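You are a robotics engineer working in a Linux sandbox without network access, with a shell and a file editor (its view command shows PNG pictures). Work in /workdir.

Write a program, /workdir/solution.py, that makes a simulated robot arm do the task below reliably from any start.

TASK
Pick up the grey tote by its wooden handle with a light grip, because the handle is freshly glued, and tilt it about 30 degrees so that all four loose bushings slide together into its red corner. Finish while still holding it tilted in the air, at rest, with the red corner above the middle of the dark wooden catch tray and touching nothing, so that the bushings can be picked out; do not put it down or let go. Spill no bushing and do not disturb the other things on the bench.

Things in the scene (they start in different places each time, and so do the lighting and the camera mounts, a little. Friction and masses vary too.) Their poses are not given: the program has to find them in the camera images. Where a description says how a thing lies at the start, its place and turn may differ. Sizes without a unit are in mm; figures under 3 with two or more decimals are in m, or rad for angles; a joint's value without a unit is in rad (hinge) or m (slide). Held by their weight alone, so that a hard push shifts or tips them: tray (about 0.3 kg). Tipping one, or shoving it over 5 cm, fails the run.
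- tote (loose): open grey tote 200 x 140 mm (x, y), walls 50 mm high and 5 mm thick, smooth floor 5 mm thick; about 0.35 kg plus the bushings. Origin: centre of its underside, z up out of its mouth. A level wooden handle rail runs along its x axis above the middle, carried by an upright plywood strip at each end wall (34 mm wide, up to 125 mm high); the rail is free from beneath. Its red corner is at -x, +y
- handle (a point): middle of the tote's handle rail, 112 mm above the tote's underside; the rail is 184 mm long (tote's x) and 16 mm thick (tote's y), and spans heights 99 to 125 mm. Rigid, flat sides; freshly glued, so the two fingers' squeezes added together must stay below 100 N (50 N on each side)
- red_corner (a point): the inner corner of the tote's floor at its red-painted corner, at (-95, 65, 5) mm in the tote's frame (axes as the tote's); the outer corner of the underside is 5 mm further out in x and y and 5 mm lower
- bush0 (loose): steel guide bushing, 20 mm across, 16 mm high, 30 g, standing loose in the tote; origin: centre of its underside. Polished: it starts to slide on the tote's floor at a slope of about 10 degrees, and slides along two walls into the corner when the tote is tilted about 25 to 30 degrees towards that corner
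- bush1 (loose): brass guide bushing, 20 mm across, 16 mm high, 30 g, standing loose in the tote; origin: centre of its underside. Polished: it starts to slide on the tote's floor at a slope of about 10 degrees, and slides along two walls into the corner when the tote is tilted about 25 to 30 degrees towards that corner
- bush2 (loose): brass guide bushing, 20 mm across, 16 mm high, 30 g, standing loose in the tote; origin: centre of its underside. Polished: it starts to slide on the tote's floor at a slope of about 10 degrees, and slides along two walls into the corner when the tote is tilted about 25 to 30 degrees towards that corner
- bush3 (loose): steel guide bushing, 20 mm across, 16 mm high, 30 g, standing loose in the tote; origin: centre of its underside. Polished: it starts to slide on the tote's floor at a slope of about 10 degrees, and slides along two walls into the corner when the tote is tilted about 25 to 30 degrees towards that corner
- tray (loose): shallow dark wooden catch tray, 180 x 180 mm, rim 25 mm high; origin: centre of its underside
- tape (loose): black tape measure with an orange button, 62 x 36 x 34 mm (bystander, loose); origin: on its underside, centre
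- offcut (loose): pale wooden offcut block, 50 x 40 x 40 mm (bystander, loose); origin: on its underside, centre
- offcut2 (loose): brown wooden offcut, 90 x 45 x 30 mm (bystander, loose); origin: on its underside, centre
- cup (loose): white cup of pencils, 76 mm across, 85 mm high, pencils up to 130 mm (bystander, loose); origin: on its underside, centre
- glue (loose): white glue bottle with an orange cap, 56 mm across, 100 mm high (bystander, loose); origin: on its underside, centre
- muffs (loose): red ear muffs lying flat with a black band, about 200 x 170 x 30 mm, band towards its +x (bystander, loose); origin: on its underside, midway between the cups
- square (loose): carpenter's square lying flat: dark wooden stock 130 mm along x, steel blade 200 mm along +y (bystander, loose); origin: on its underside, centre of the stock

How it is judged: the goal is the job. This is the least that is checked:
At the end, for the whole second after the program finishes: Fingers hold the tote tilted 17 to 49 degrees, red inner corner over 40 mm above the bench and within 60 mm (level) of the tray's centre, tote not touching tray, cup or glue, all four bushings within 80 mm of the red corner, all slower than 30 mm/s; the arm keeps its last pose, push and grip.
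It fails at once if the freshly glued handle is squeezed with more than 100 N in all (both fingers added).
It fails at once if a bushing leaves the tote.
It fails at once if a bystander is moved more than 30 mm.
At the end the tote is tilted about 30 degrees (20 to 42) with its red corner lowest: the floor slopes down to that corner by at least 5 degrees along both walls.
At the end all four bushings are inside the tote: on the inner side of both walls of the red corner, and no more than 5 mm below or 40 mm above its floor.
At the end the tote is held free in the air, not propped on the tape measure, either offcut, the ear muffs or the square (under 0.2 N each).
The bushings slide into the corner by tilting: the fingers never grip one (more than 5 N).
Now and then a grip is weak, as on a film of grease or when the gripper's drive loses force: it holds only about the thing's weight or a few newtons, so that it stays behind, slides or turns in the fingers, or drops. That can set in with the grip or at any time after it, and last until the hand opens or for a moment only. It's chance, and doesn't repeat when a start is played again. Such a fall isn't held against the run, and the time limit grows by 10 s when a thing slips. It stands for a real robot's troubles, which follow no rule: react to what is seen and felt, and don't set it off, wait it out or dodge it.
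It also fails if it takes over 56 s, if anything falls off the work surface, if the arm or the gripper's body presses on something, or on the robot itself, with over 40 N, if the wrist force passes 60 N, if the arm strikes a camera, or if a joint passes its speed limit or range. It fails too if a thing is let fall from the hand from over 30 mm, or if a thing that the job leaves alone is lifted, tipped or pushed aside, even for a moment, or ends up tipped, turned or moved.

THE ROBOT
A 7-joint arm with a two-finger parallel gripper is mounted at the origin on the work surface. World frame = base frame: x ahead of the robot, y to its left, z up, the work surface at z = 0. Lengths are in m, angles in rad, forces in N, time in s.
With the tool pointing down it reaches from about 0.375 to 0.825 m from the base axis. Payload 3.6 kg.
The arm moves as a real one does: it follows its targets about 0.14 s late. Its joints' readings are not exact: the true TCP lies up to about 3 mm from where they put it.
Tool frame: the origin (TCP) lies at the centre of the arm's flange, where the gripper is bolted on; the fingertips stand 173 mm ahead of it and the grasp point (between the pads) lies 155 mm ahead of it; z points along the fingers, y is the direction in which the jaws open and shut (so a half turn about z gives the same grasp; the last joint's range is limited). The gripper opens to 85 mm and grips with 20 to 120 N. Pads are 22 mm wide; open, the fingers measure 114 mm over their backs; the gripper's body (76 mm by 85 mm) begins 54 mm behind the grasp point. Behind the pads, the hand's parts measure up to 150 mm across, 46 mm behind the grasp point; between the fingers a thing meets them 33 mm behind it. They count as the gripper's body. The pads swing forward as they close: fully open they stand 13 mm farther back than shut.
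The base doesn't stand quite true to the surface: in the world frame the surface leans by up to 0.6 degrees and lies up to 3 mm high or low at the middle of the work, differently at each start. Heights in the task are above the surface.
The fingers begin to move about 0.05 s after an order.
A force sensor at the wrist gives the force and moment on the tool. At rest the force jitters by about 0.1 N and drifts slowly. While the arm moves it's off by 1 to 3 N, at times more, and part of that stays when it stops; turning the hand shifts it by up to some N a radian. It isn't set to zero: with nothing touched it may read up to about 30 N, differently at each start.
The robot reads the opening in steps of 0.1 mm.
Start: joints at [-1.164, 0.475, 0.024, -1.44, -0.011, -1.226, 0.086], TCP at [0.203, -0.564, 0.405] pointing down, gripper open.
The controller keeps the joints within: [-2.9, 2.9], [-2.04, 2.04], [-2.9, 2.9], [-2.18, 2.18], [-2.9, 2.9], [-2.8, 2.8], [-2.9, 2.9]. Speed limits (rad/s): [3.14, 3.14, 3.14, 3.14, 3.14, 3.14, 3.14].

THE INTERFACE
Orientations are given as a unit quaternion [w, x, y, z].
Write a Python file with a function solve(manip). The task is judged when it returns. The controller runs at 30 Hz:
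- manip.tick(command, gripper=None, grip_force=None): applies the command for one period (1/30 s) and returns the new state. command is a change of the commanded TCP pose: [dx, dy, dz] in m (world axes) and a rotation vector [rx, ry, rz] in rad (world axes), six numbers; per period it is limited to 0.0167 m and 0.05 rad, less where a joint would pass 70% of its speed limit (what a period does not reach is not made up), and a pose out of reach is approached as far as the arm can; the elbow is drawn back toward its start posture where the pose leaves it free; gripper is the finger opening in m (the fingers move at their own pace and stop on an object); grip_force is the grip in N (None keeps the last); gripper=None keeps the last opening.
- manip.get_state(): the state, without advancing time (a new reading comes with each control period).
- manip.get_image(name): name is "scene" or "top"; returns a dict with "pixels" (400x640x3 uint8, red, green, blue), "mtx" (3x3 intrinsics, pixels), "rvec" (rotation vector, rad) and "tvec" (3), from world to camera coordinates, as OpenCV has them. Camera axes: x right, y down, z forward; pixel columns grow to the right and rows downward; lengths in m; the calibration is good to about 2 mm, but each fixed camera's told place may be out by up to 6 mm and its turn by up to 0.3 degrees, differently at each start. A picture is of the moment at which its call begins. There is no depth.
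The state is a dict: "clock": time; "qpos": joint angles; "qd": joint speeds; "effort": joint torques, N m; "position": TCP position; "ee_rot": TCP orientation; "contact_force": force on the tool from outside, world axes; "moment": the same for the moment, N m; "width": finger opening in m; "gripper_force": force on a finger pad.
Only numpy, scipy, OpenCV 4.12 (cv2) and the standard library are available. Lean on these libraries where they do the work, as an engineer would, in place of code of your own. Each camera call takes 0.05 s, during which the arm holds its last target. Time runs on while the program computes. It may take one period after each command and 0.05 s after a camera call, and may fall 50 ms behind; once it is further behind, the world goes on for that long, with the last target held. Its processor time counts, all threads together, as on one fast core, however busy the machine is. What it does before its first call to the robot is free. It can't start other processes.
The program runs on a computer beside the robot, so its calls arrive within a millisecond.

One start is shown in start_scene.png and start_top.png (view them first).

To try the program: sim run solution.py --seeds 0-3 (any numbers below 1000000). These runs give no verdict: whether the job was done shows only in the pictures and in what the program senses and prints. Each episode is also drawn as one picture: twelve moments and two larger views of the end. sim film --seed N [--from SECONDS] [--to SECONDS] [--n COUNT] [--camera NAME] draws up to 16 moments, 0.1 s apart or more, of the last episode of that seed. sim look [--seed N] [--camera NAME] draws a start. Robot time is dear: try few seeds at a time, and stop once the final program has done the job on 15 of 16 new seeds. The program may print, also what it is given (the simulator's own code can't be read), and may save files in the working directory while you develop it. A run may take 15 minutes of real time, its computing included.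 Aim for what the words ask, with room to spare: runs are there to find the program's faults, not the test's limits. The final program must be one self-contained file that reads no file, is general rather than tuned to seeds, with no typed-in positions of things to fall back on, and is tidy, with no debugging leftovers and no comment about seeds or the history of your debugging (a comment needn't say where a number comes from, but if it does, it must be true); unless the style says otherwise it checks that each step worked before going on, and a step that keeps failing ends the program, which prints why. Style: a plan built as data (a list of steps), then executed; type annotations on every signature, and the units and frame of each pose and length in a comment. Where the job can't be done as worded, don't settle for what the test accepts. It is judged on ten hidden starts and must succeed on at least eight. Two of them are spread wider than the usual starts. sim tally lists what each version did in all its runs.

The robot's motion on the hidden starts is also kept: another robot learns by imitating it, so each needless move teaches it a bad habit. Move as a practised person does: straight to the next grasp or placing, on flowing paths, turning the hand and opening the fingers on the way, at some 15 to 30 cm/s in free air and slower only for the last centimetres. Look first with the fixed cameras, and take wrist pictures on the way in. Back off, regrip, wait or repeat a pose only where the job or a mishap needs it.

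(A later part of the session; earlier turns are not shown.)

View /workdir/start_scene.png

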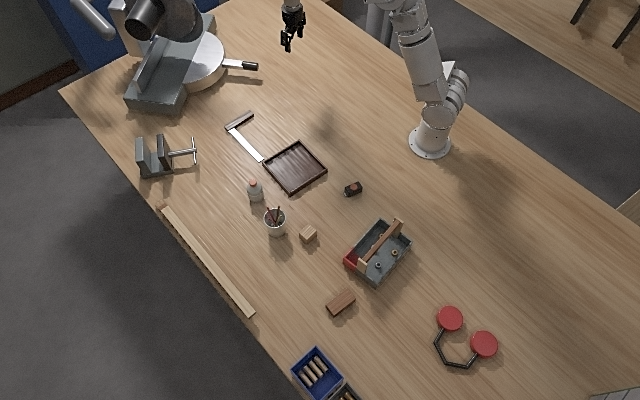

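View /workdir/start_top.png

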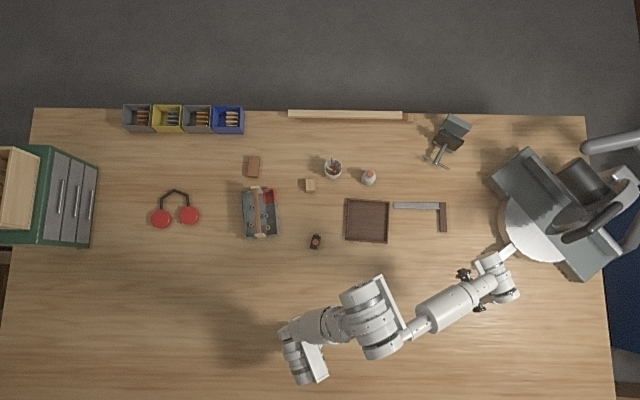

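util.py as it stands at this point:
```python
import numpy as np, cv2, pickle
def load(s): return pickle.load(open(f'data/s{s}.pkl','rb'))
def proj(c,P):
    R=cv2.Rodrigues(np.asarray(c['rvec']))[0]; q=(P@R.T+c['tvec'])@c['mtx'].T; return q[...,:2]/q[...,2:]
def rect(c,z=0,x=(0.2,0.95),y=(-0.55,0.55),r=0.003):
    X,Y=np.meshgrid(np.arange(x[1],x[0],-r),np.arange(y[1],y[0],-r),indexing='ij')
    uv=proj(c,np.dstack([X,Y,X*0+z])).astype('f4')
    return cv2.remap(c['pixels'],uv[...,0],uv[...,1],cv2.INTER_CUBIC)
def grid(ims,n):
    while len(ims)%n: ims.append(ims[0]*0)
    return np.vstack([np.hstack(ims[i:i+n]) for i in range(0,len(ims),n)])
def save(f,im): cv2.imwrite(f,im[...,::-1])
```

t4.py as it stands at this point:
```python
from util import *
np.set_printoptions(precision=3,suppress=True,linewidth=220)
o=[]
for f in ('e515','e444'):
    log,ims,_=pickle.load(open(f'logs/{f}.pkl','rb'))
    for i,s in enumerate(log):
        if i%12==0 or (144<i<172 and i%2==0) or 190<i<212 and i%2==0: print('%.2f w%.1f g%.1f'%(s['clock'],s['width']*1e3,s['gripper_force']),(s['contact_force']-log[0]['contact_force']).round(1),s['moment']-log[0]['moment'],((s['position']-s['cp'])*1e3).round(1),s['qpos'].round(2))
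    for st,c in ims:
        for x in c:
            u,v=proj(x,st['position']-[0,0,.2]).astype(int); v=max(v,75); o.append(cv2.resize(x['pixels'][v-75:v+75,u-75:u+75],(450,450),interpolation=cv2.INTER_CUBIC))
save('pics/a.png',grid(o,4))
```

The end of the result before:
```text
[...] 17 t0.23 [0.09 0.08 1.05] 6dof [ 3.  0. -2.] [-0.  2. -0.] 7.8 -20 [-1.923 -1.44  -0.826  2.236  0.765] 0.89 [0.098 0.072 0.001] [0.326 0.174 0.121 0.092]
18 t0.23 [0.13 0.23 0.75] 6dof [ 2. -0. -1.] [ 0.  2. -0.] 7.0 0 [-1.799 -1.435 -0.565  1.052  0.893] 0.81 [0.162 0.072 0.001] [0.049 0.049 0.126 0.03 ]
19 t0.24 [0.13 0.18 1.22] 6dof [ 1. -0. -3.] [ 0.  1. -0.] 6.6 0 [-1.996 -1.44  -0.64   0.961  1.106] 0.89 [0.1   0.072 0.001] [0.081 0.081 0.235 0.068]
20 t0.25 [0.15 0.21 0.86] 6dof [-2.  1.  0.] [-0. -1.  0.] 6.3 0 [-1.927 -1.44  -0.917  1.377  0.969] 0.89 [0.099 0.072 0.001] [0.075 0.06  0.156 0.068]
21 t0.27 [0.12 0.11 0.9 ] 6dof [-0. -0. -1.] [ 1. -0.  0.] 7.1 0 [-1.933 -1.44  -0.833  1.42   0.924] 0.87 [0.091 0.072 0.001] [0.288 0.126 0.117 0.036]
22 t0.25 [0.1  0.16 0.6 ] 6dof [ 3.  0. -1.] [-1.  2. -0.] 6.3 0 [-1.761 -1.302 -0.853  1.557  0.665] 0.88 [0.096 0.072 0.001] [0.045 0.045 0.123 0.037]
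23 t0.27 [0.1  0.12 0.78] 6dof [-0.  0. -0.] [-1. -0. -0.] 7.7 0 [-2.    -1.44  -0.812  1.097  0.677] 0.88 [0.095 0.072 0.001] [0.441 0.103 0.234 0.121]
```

```bash
cd /workdir; cat > wrap.py <<'E'

import pickle as _pk, time as _tm
_solve=solve
FAULT=None
class _Rec:
    def __init__(s,m): s.m=m; s.log=[]; s.ims=[]; s.n=None
    def get_state(s): return s.m.get_state()
    def get_image(s,n):
        i=s.m.get_image(n); s.ims.append((n,s.m.get_state(),i)); return i
    def tick(s,c,gripper=None,grip_force=None):
        if s.n is not None: s.n+=1
        elif gripper==0: s.n=0
        if FAULT and s.n is not None: gripper=FAULT(s.n,gripper)
        st=s.m.tick(c,gripper=gripper,grip_force=grip_force); s.log.append(dict(st,c=np.array(c),g=gripper)); return st
_fits=[]; _fit=fit_tote
def fit_tote(ws,g,f):
    t=_fit(ws,g,f); w=ws[-1]
    _fits.append(dict(uv=w.view.project(t.apply(CORNERS)),clear=w.clear))
    if len(_fits)>3:
        e=g.inv()@t; print('fit misfit',[round(x.misfit(t),2) for x in ws],'stray %.2f'%w.stray_contrast(t),((e.apply(HANDLE)-HANDLE)*1e3).round(1),np.degrees(e.r.as_rotvec()).round(1))
    return t
def solve(m):
    r=_Rec(m)
    try: _solve(r)
    finally: _pk.dump((r.log,r.ims,_fits),open('/workdir/logs/r%d.pkl'%(abs(r.ims[0][2]['tvec'][0])*1e7),'wb')); print('log r%d'%(abs(r.ims[0][2]['tvec'][0])*1e7))
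E
cat > ends.py <<'E'
import sys,re
from util import *
o=[]
for seed,f in re.findall(r'seed (\d+):.*?log (r\d+)',open(sys.argv[1]).read(),re.S):
    log,ims,fits=pickle.load(open(f'logs/{f}.pkl','rb')); px=ims[-1][2]['pixels']; uv=fits[-1]['uv']; u,v=uv.reshape(-1,2).mean(0).astype(int)
    im=cv2.resize(cv2.getRectSubPix(px,(111,111),(float(u),float(v))),None,fx=4,fy=4,interpolation=cv2.INTER_CUBIC); im=(255*(im/255)**.75).astype('u1'); b=im.copy()
    cv2.polylines(b,list(((uv-[u-55,v-55]+.5)*4).astype('i4')[10:20]),True,(0,255,0))
    c=cv2.resize(cv2.getRectSubPix(fits[-1]['clear'],(111,111),(float(u),float(v))),None,fx=4,fy=4); b[c==0,2]=200
    o+=[cv2.putText(im,seed,(5,25),0,.8,(255,255,0),2),b]
save('pics/a.png',grid(o,4))
E
cat solution.py wrap.py > dev.py; sim run dev.py --seeds 2-7 | tee out.txt; python3 ends.py out.txt
```

View /workdir/pics/a.png

```text
seed 2: ran (10.29 s, 0.31 s of it while the program computed)
  peaks (forces smoothed over 0.04 s; joint_speed as a share of its limit): {'wrist_N': 6.32, 'joint_speed': 0.42}
  printed:
    fit misfit [0.21] stray 0.14 [2.1 2.7 0.6] [ 0.5  0.2 -0.1]
    Done: tilted 30 degrees, red corner 81 mm above the bench and 4 mm from the tray's middle
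    log r694526
seed 3: ran (8.8 s, 0.38 s of it while the program computed)
  peaks (forces smoothed over 0.04 s; joint_speed as a share of its limit): {'wrist_N': 5.35, 'joint_speed': 0.3}
  printed:
    fit misfit [0.15] stray 0.17 [-2.9  0.  -1. ] [-0.  -0.1 -0.4]
    Done: tilted 31 degrees, red corner 102 mm above the bench and 2 mm from the tray's middle
    log r489105
seed 4: ran (10.38 s, 0.33 s of it while the program computed)
  peaks (forces smoothed over 0.04 s; joint_speed as a share of its limit): {'wrist_N': 5.69, 'joint_speed': 0.35}
  printed:
    fit misfit [0.16] stray 0.08 [-3.  -0.6 -1.3] [-0.2 -0.4 -0. ]
    Done: tilted 31 degrees, red corner 78 mm above the bench and 2 mm from the tray's middle
    log r488824
seed 5: ran (9.36 s, 0.41 s of it while the program computed)
  peaks (forces smoothed over 0.04 s; joint_speed as a share of its limit): {'wrist_N': 6.53, 'joint_speed': 0.24}
  printed:
    fit misfit [0.15] stray 0.11 [ 0.5 -3.6  1.5] [-0.5 -1.1 -0.6]
    Done: tilted 32 degrees, red corner 82 mm above the bench and 5 mm from the tray's middle
    log r508587
seed 6: ran (10.82 s, 0.33 s of it while the program computed)
  peaks (forces smoothed over 0.04 s; joint_speed as a share of its limit): {'wrist_N': 6.37, 'joint_speed': 0.17}
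  printed:
    fit misfit [0.11] stray 0.16 [-3.3 -0.4 -3.5] [ 0.1 -0.5  0.1]
    Done: tilted 31 degrees, red corner 125 mm above the bench and 2 mm from the tray's middle
    log r721638
seed 7: ran (13.57 s, 0.4 s of it while the program computed)
  peaks (forces smoothed over 0.04 s; joint_speed as a share of its limit): {'wrist_N': 5.6, 'joint_speed': 0.18}
  printed:
    4.8 s, lift, carry and tilt: the tote left the fingers
    fit misfit [0.2] stray 0.76 [1.7 3.5 0. ] [ 0.   0.  -0.3]
    fit misfit [0.15] stray 0.13 [-2.3  0.6 -0.1] [-0.1 -1.   0.1]
    Done: tilted 32 degrees, red corner 78 mm above the bench and 1 mm from the tray's middle
    log r531048
seed 2 drawn, picture: /workdir/pics/film_32_2.png
seed 3 drawn, picture: /workdir/pics/film_32_3.png
seed 4 drawn, picture: /workdir/pics/film_32_4.png
seed 5 drawn, picture: /workdir/pics/film_32_5.png
seed 6 drawn, picture: /workdir/pics/film_32_6.png
seed 7 drawn, picture: /workdir/pics/film_32_7.png
6 run
```

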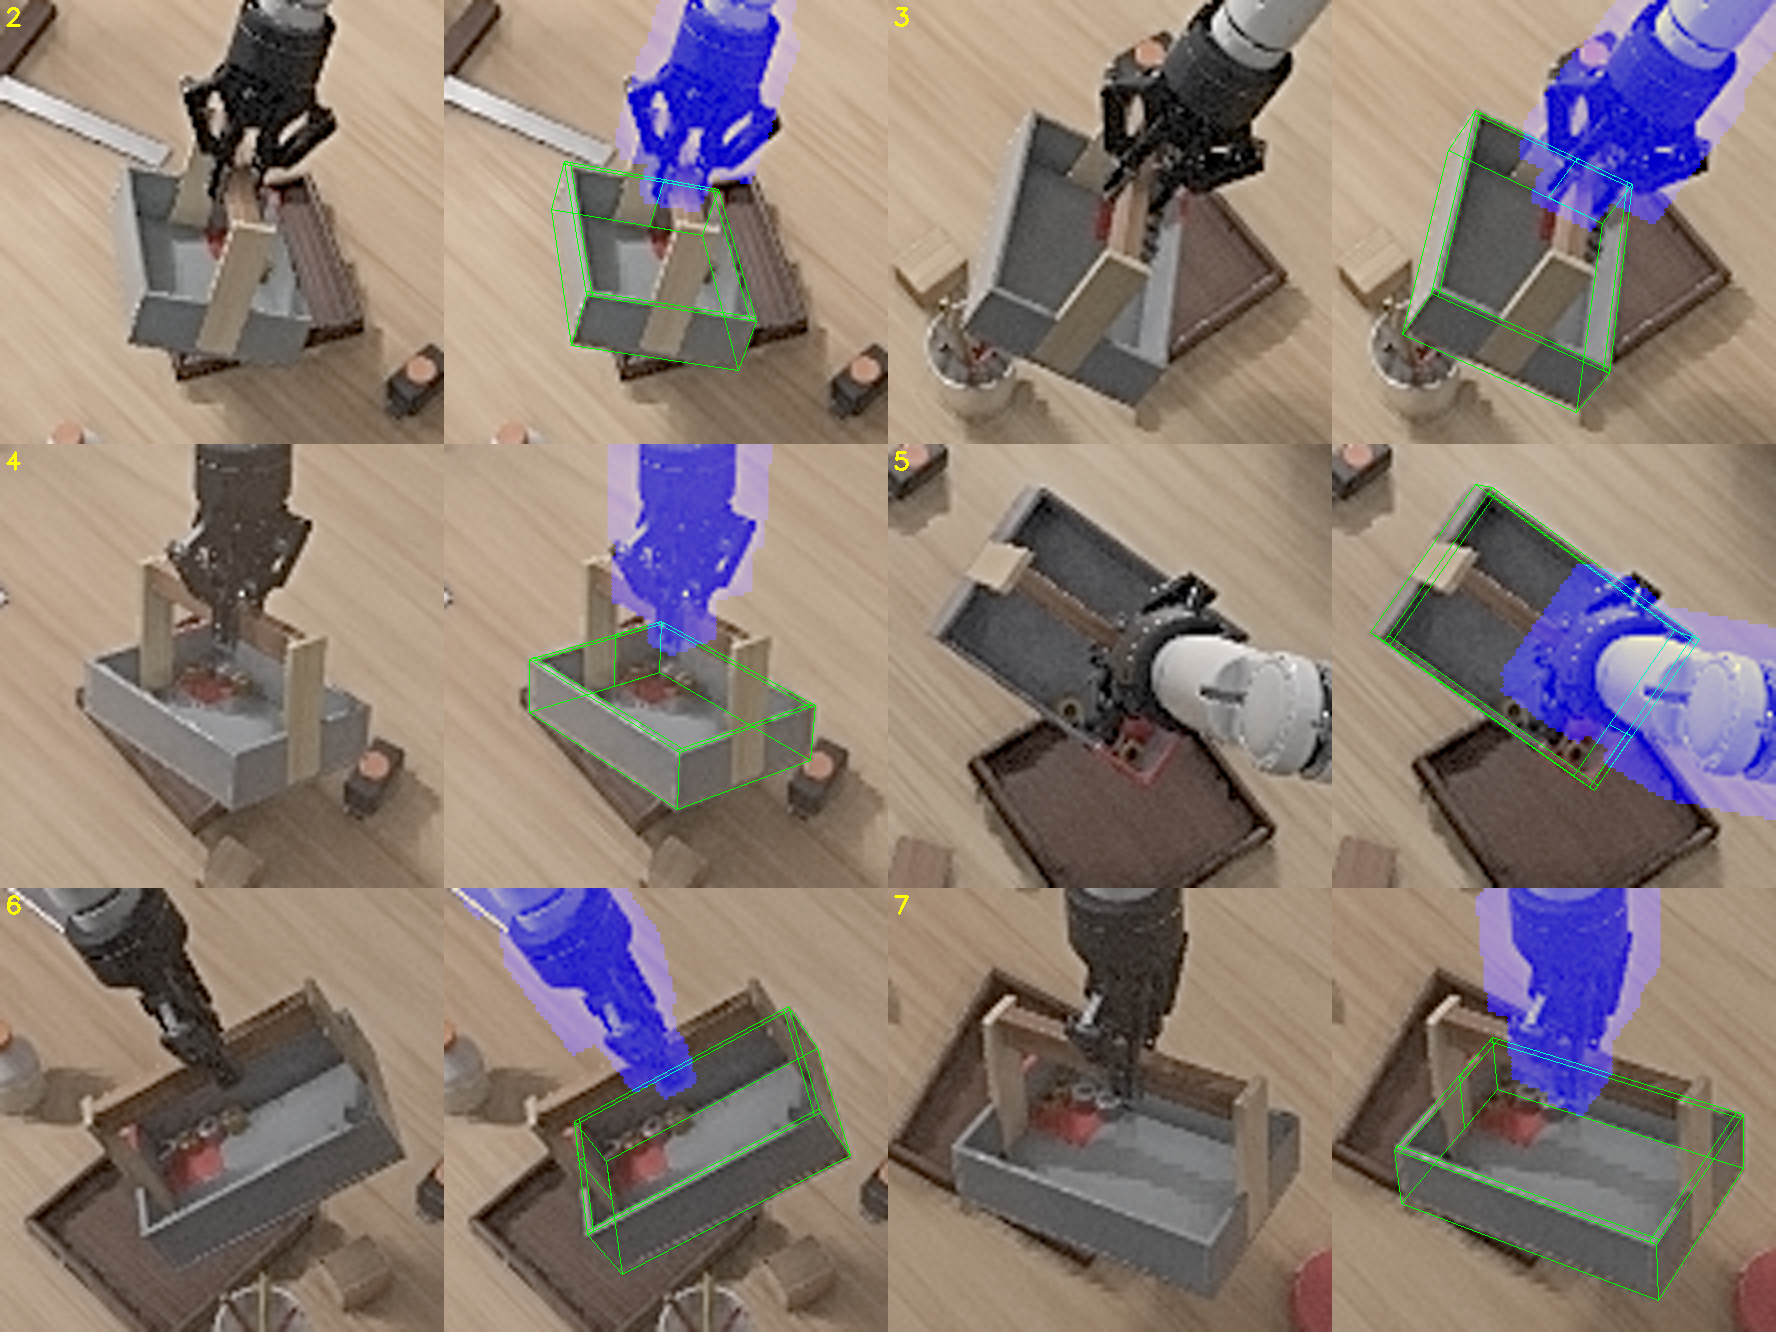

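```bash
cd /workdir; cat > lg.py <<'E'
import sys
from util import *
np.set_printoptions(precision=3,suppress=True,linewidth=220)
log,ims,_=pickle.load(open(f'logs/{sys.argv[1]}.pkl','rb')); a,b,k=map(float,sys.argv[2:5])
print('max pad',max(s['gripper_force'] for s in log))
for s in [s for s in log if a<s['clock']<b][::int(k)]: print('%.2f w%.1f g%.1f v%.2f r%.2f'%(s['clock'],s['width']*1e3,s['gripper_force'],np.linalg.norm(s['c'][:3])*30,np.linalg.norm(s['c'][3:])*30),(s['contact_force']-log[0]['contact_force']).round(1),s['moment']-log[0]['moment'],s['position'])
E
python3 lg.py r531048 3.2 7.6 2; python3 lg.py r694526 7.2 10 2
```

View /workdir/pics/film_32_7.png

```text
max pad 32.014700174331665
3.22 w59.9 g0.0 v0.05 r0.00 [ 0.4 -0.6 -0.1] [-0.016  0.006  0.007] [ 0.566 -0.235  0.277]
3.28 w59.9 g0.0 v0.03 r0.00 [ 0.5 -0.6 -0.1] [-0.004  0.006  0.012] [ 0.566 -0.235  0.273]
3.35 w59.9 g0.0 v0.01 r0.00 [ 0.  -0.4 -0.4] [-0.012  0.007  0.009] [ 0.566 -0.235  0.269]
3.42 w59.9 g0.0 v0.01 r0.00 [-0.2 -0.3 -0.2] [-0.02   0.013  0.009] [ 0.566 -0.235  0.267]
3.48 w59.9 g0.0 v0.00 r0.00 [-0.  -0.5 -0.5] [-0.017  0.008  0.016] [ 0.566 -0.235  0.266]
3.55 w59.9 g0.0 v0.00 r0.00 [-0.1 -0.4 -0.1] [-0.015  0.009  0.001] [ 0.566 -0.235  0.265]
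3.62 w54.1 g0.0 v0.00 r0.00 [-0.2 -0.3 -0.1] [-0.018  0.009  0.006] [ 0.566 -0.235  0.265]
3.68 w44.3 g0.0 v0.00 r0.00 [-0.2 -0.3 -0.2] [-0.016  0.008  0.005] [ 0.565 -0.235  0.265]
3.75 w34.3 g0.0 v0.00 r0.00 [-0.4 -0.4 -0.2] [-0.019  0.016  0.005] [ 0.565 -0.235  0.264]
3.82 w24.3 g0.0 v0.00 r0.00 [-0.1 -0.4 -0.3] [-0.013  0.011  0.006] [ 0.565 -0.235  0.264]
3.88 w15.7 g31.0 v0.00 r0.00 [-0.3  0.7  4.4] [ 0.269 -0.255  0.012] [ 0.565 -0.235  0.264]
3.95 w15.7 g31.0 v0.00 r0.00 [-0.3 -0.   2.7] [ 0.132 -0.405  0.011] [ 0.565 -0.235  0.264]
4.02 w15.7 g30.9 v0.01 r0.00 [ 1.3 -0.5  1.4] [ 0.038 -0.573  0.009] [ 0.565 -0.235  0.264]
4.08 w15.7 g30.8 v0.02 r0.00 [ 0.9 -0.4  1. ] [ 0.037 -0.527  0.018] [ 0.565 -0.235  0.264]
4.15 w15.7 g30.7 v0.04 r0.00 [ 0.9 -0.4  0.5] [ 0.023 -0.533  0.023] [ 0.565 -0.235  0.264]
4.22 w15.7 g30.5 v0.07 r0.00 [ 0.7 -0.7 -1.1] [ 0.054 -0.481  0.004] [ 0.565 -0.234  0.265]
4.28 w15.7 g29.6 v0.10 r0.00 [ 0.7 -0.6 -3.3] [ 0.01  -0.225  0.005] [ 0.565 -0.234  0.265]
4.35 w15.7 g26.3 v0.13 r0.00 [-0.  -0.2 -2.9] [ 0.027 -0.152  0.001] [ 0.565 -0.235  0.269]
4.42 w15.5 g20.5 v0.15 r0.00 [ 0.2 -1.3 -1.8] [-0.02   0.015  0.008] [ 0.565 -0.235  0.276]
4.48 w15.5 g14.9 v0.15 r0.00 [-0.8 -0.5 -2.3] [-0.036  0.08   0.006] [ 0.564 -0.235  0.285]
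4.55 w15.0 g17.7 v0.15 r0.00 [-0.1 -0.5 -1.3] [-0.061  0.106  0.002] [ 0.565 -0.235  0.296]
4.62 w5.7 g0.0 v0.16 r0.00 [-0.2 -0.6 -0.5] [-0.031 -0.019  0.009] [ 0.566 -0.235  0.306]
4.68 w0.1 g0.0 v0.06 r0.00 [ 0.5 -0.8  0. ] [-0.021  0.011  0.012] [ 0.565 -0.233  0.317]
4.75 w0.0 g0.0 v0.02 r0.00 [-0.1 -0.3  0.4] [-0.034  0.015  0.008] [ 0.565 -0.231  0.325]
4.82 w0.0 g0.0 v0.01 r0.00 [-0.7 -0.3  0.8] [-0.02   0.011  0.017] [ 0.566 -0.227  0.329]
4.88 w1.4 g0.0 v0.00 r0.00 [-0.3 -0.7  0.1] [-0.025  0.017  0.011] [ 0.567 -0.224  0.331]
4.95 w10.8 g0.0 v0.00 r0.00 [-0.  -0.6 -0.1] [-0.028  0.019  0.006] [ 0.567 -0.223  0.332]
5.02 w20.8 g0.0 v0.00 r0.00 [ 0.  -0.6  0.1] [-0.025  0.013  0.004] [ 0.567 -0.223  0.332]
5.08 w30.8 g0.0 v0.00 r0.00 [ 0.1 -0.1  0. ] [-0.006  0.004  0.008] [ 0.567 -0.223  0.332]
5.15 w40.8 g0.0 v0.00 r0.00 [ 0.1 -0.7 -0.1] [-0.023  0.009  0.01 ] [ 0.567 -0.223  0.332]
5.22 w50.6 g0.0 v0.00 r0.00 [-0.1 -0.5  0. ] [-0.018  0.011  0.009] [ 0.567 -0.223  0.332]
5.33 w59.9 g0.0 v0.00 r0.00 [-0.4 -0.5  0. ] [-0.017  0.009  0.006] [ 0.567 -0.224  0.333]
5.40 w59.9 g0.0 v0.00 r0.00 [-0.  -0.4 -0.1] [-0.022  0.005  0.004] [ 0.567 -0.224  0.333]
5.47 w59.9 g0.0 v0.01 r0.00 [ 0.1 -0.3 -0.2] [-0.013  0.011  0.007] [ 0.566 -0.224  0.333]
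5.53 w59.9 g0.0 v0.02 r0.00 [-0.2 -0.4  0.2] [-0.014  0.01   0.006] [ 0.566 -0.224  0.333]
5.60 w59.9 g0.0 v0.04 r0.00 [-0.2 -0.  -0.3] [-0.01   0.019  0.002] [ 0.566 -0.224  0.333]
5.67 w59.9 g0.0 v0.06 r0.00 [ 0.2 -0.6 -0.4] [-0.007  0.008  0.009] [ 0.567 -0.224  0.333]
5.73 w59.9 g0.0 v0.07 r0.01 [ 0.2 -0.4  1.3] [-0.013 -0.009  0.006] [ 0.567 -0.225  0.332]
5.80 w59.9 g0.0 v0.08 r0.01 [-0.5 -0.3  0.2] [-0.012  0.016  0.013] [ 0.567 -0.225  0.328]
5.87 w59.9 g0.0 v0.09 r0.01 [-0.1 -0.2  0.5] [-0.012  0.01   0.009] [ 0.566 -0.226  0.322]
5.93 w59.9 g0.0 v0.09 r0.01 [-0.7 -1.  -0.8] [-0.015  0.017  0.002] [ 0.566 -0.226  0.316]
6.00 w59.9 g0.0 v0.09 r0.01 [ 0.2 -0.4 -0.2] [-0.005  0.006  0.013] [ 0.566 -0.226  0.31 ]
6.07 w59.9 g0.0 v0.09 r0.01 [-0.2 -0.  -0.4] [0.001 0.011 0.01 ] [ 0.565 -0.227  0.304]
6.13 w59.9 g0.0 v0.09 r0.01 [-0.3 -0.3 -0.1] [-0.015  0.001  0.01 ] [ 0.565 -0.228  0.297]
6.20 w59.9 g0.0 v0.08 r0.01 [0.2 0.2 0.1] [-0.008  0.009  0.012] [ 0.564 -0.229  0.291]
6.27 w59.9 g0.0 v0.07 r0.01 [-0.2 -0.1  0.6] [-0.018  0.012  0.008] [ 0.564 -0.23   0.285]
6.33 w59.9 g0.0 v0.06 r0.00 [-0.2 -0.3  0. ] [-0.017  0.005  0.013] [ 0.563 -0.231  0.28 ]
6.40 w59.9 g0.0 v0.04 r0.00 [ 0.3 -0.4 -0.4] [-0.018  0.012  0.006] [ 0.563 -0.232  0.275]
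6.47 w59.9 g0.0 v0.02 r0.00 [ 0.1 -0.2 -0. ] [-0.024  0.001  0.008] [ 0.562 -0.233  0.271]
6.53 w59.9 g0.0 v0.01 r0.00 [-0.3 -0.4 -0.1] [-0.02   0.005  0.014] [ 0.562 -0.233  0.268]
6.60 w59.9 g0.0 v0.00 r0.00 [ 0.1 -0.7  0.2] [-0.03   0.002  0.009] [ 0.562 -0.234  0.266]
6.67 w59.9 g0.0 v0.00 r0.00 [ 0.2 -0.2  0.2] [-0.015  0.001  0.011] [ 0.562 -0.234  0.265]
6.73 w59.9 g0.0 v0.00 r0.00 [ 0.1 -0.4  0.1] [-0.01   0.001  0.016] [ 0.562 -0.234  0.265]
6.80 w54.1 g0.0 v0.00 r0.00 [ 0.  -0.3 -0.1] [-0.011  0.007  0.01 ] [ 0.562 -0.234  0.265]
6.87 w44.3 g0.0 v0.00 r0.00 [-0.1 -0.1  0.1] [-0.016  0.008  0.017] [ 0.562 -0.234  0.265]
6.93 w34.3 g0.0 v0.00 r0.00 [ 0.2 -0.4 -0.1] [-0.015  0.005  0.007] [ 0.562 -0.234  0.264]
7.00 w24.3 g0.0 v0.00 r0.00 [ 0.  -0.4 -0.1] [-0.016 -0.001  0.01 ] [ 0.561 -0.235  0.264]
7.07 w15.7 g31.2 v0.00 r0.00 [-0.6  0.9  3.6] [ 0.297 -0.224  0.081] [ 0.562 -0.235  0.265]
7.13 w15.7 g31.3 v0.00 r0.00 [-0.8  0.7  3.5] [ 0.253 -0.204  0.058] [ 0.561 -0.235  0.265]
7.20 w15.7 g31.5 v0.01 r0.00 [-0.8  0.7  4.3] [ 0.241 -0.234  0.085] [ 0.561 -0.235  0.265]
7.27 w15.7 g31.3 v0.02 r0.00 [-0.3 -0.   3.2] [ 0.139 -0.31   0.11 ] [ 0.561 -0.235  0.265]
7.33 w15.7 g31.2 v0.04 r0.00 [ 0.6 -0.7  2.1] [ 0.054 -0.407  0.073] [ 0.561 -0.235  0.265]
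7.40 w15.7 g31.4 v0.07 r0.00 [ 1.5 -0.6  1.3] [-0.014 -0.732  0.002] [ 0.561 -0.234  0.265]
7.47 w15.7 g30.2 v0.10 r0.00 [ 1.7 -0.8 -3.3] [-0.202 -0.422  0.02 ] [ 0.561 -0.234  0.265]
7.53 w15.7 g29.8 v0.13 r0.00 [-0.6 -0.  -6. ] [-0.003  0.039  0.009] [ 0.56  -0.233  0.268]
max pad 29.89577293395996
7.22 w15.7 g29.5 v0.18 r0.49 [-0.5  1.5 -5.2] [ 0.015  1.06  -0.109] [ 0.487 -0.15   0.369]
7.28 w15.7 g29.5 v0.17 r0.46 [-1.1  1.  -4. ] [ 0.022  1.029 -0.105] [ 0.48  -0.161  0.369]
7.35 w15.7 g29.5 v0.14 r0.39 [-1.8  2.  -5.2] [ 0.034  1.052 -0.096] [ 0.474 -0.171  0.368]
7.42 w15.7 g29.6 v0.11 r0.31 [-0.6  1.9 -5.6] [ 0.351  1.031 -0.045] [ 0.467 -0.18   0.367]
7.48 w15.7 g29.7 v0.08 r0.21 [ 0.1  2.  -5.2] [ 0.074  1.084 -0.079] [ 0.462 -0.189  0.367]
7.55 w15.7 g29.7 v0.04 r0.12 [ 0.   1.4 -4.7] [ 0.052  1.14  -0.081] [ 0.456 -0.198  0.367]
7.62 w15.7 g29.8 v0.02 r0.05 [-2.2 -1.8 -4.8] [-0.519  1.553 -0.378] [ 0.452 -0.206  0.366]
7.68 w15.7 g29.7 v0.00 r0.01 [-0.9  0.8 -5.1] [ 0.015  1.311 -0.188] [ 0.45  -0.208  0.366]
7.75 w15.7 g29.8 v0.00 r0.00 [-1.2  1.1 -5.6] [ 0.004  1.247 -0.149] [ 0.449 -0.209  0.366]
7.82 w15.7 g29.7 v0.00 r0.00 [-1.4  1.4 -5.1] [ 0.019  1.267 -0.103] [ 0.449 -0.208  0.365]
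7.88 w15.7 g29.7 v0.00 r0.00 [-1.5  0.7 -5.3] [ 0.003  1.285 -0.107] [ 0.45  -0.207  0.365]
7.95 w15.7 g29.8 v0.00 r0.00 [-1.2  1.3 -5.4] [ 0.043  1.222 -0.091] [ 0.451 -0.205  0.365]
8.02 w15.7 g29.8 v0.00 r0.00 [-1.   1.4 -4.9] [ 0.018  1.271 -0.098] [ 0.452 -0.202  0.365]
8.08 w15.7 g29.8 v0.00 r0.00 [-1.5  2.8 -4.7] [ 0.05   1.405 -0.038] [ 0.453 -0.2    0.365]
8.15 w15.7 g29.8 v0.00 r0.00 [-1.3  1.5 -5.1] [ 0.019  1.379 -0.076] [ 0.452 -0.201  0.365]
8.22 w15.7 g29.7 v0.00 r0.00 [-1.5  1.3 -5.2] [ 0.041  1.291 -0.099] [ 0.452 -0.202  0.365]
8.28 w15.7 g29.7 v0.00 r0.00 [-1.3  1.5 -5.2] [ 0.01   1.267 -0.101] [ 0.451 -0.203  0.365]
8.35 w15.7 g29.7 v0.00 r0.00 [-1.1  1.8 -5.2] [ 0.039  1.308 -0.091] [ 0.451 -0.203  0.365]
8.42 w15.7 g29.7 v0.00 r0.00 [-1.   1.6 -5.3] [ 0.036  1.279 -0.086] [ 0.451 -0.203  0.364]
8.48 w15.7 g29.7 v0.00 r0.00 [-0.7  1.4 -5.3] [ 0.027  1.27  -0.093] [ 0.451 -0.203  0.364]
8.55 w15.7 g29.7 v0.00 r0.00 [-0.8  1.6 -5.4] [ 0.03   1.263 -0.099] [ 0.451 -0.204  0.363]
8.62 w15.7 g29.7 v0.00 r0.00 [-1.1  1.3 -5.5] [ 0.034  1.257 -0.089] [ 0.451 -0.204  0.363]
8.68 w15.7 g29.7 v0.00 r0.00 [-0.8  1.5 -5.2] [ 0.035  1.263 -0.092] [ 0.451 -0.204  0.363]
8.75 w15.7 g29.7 v0.00 r0.00 [-1.   1.5 -5.4] [ 0.032  1.266 -0.098] [ 0.45  -0.204  0.363]
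8.82 w15.7 g29.8 v0.00 r0.00 [-0.7  1.2 -5.4] [ 0.033  1.265 -0.1  ] [ 0.45  -0.204  0.363]
8.99 w15.7 g29.7 v0.00 r0.00 [-1.1  1.6 -5.1] [ 0.03   1.256 -0.09 ] [ 0.451 -0.204  0.363]
```

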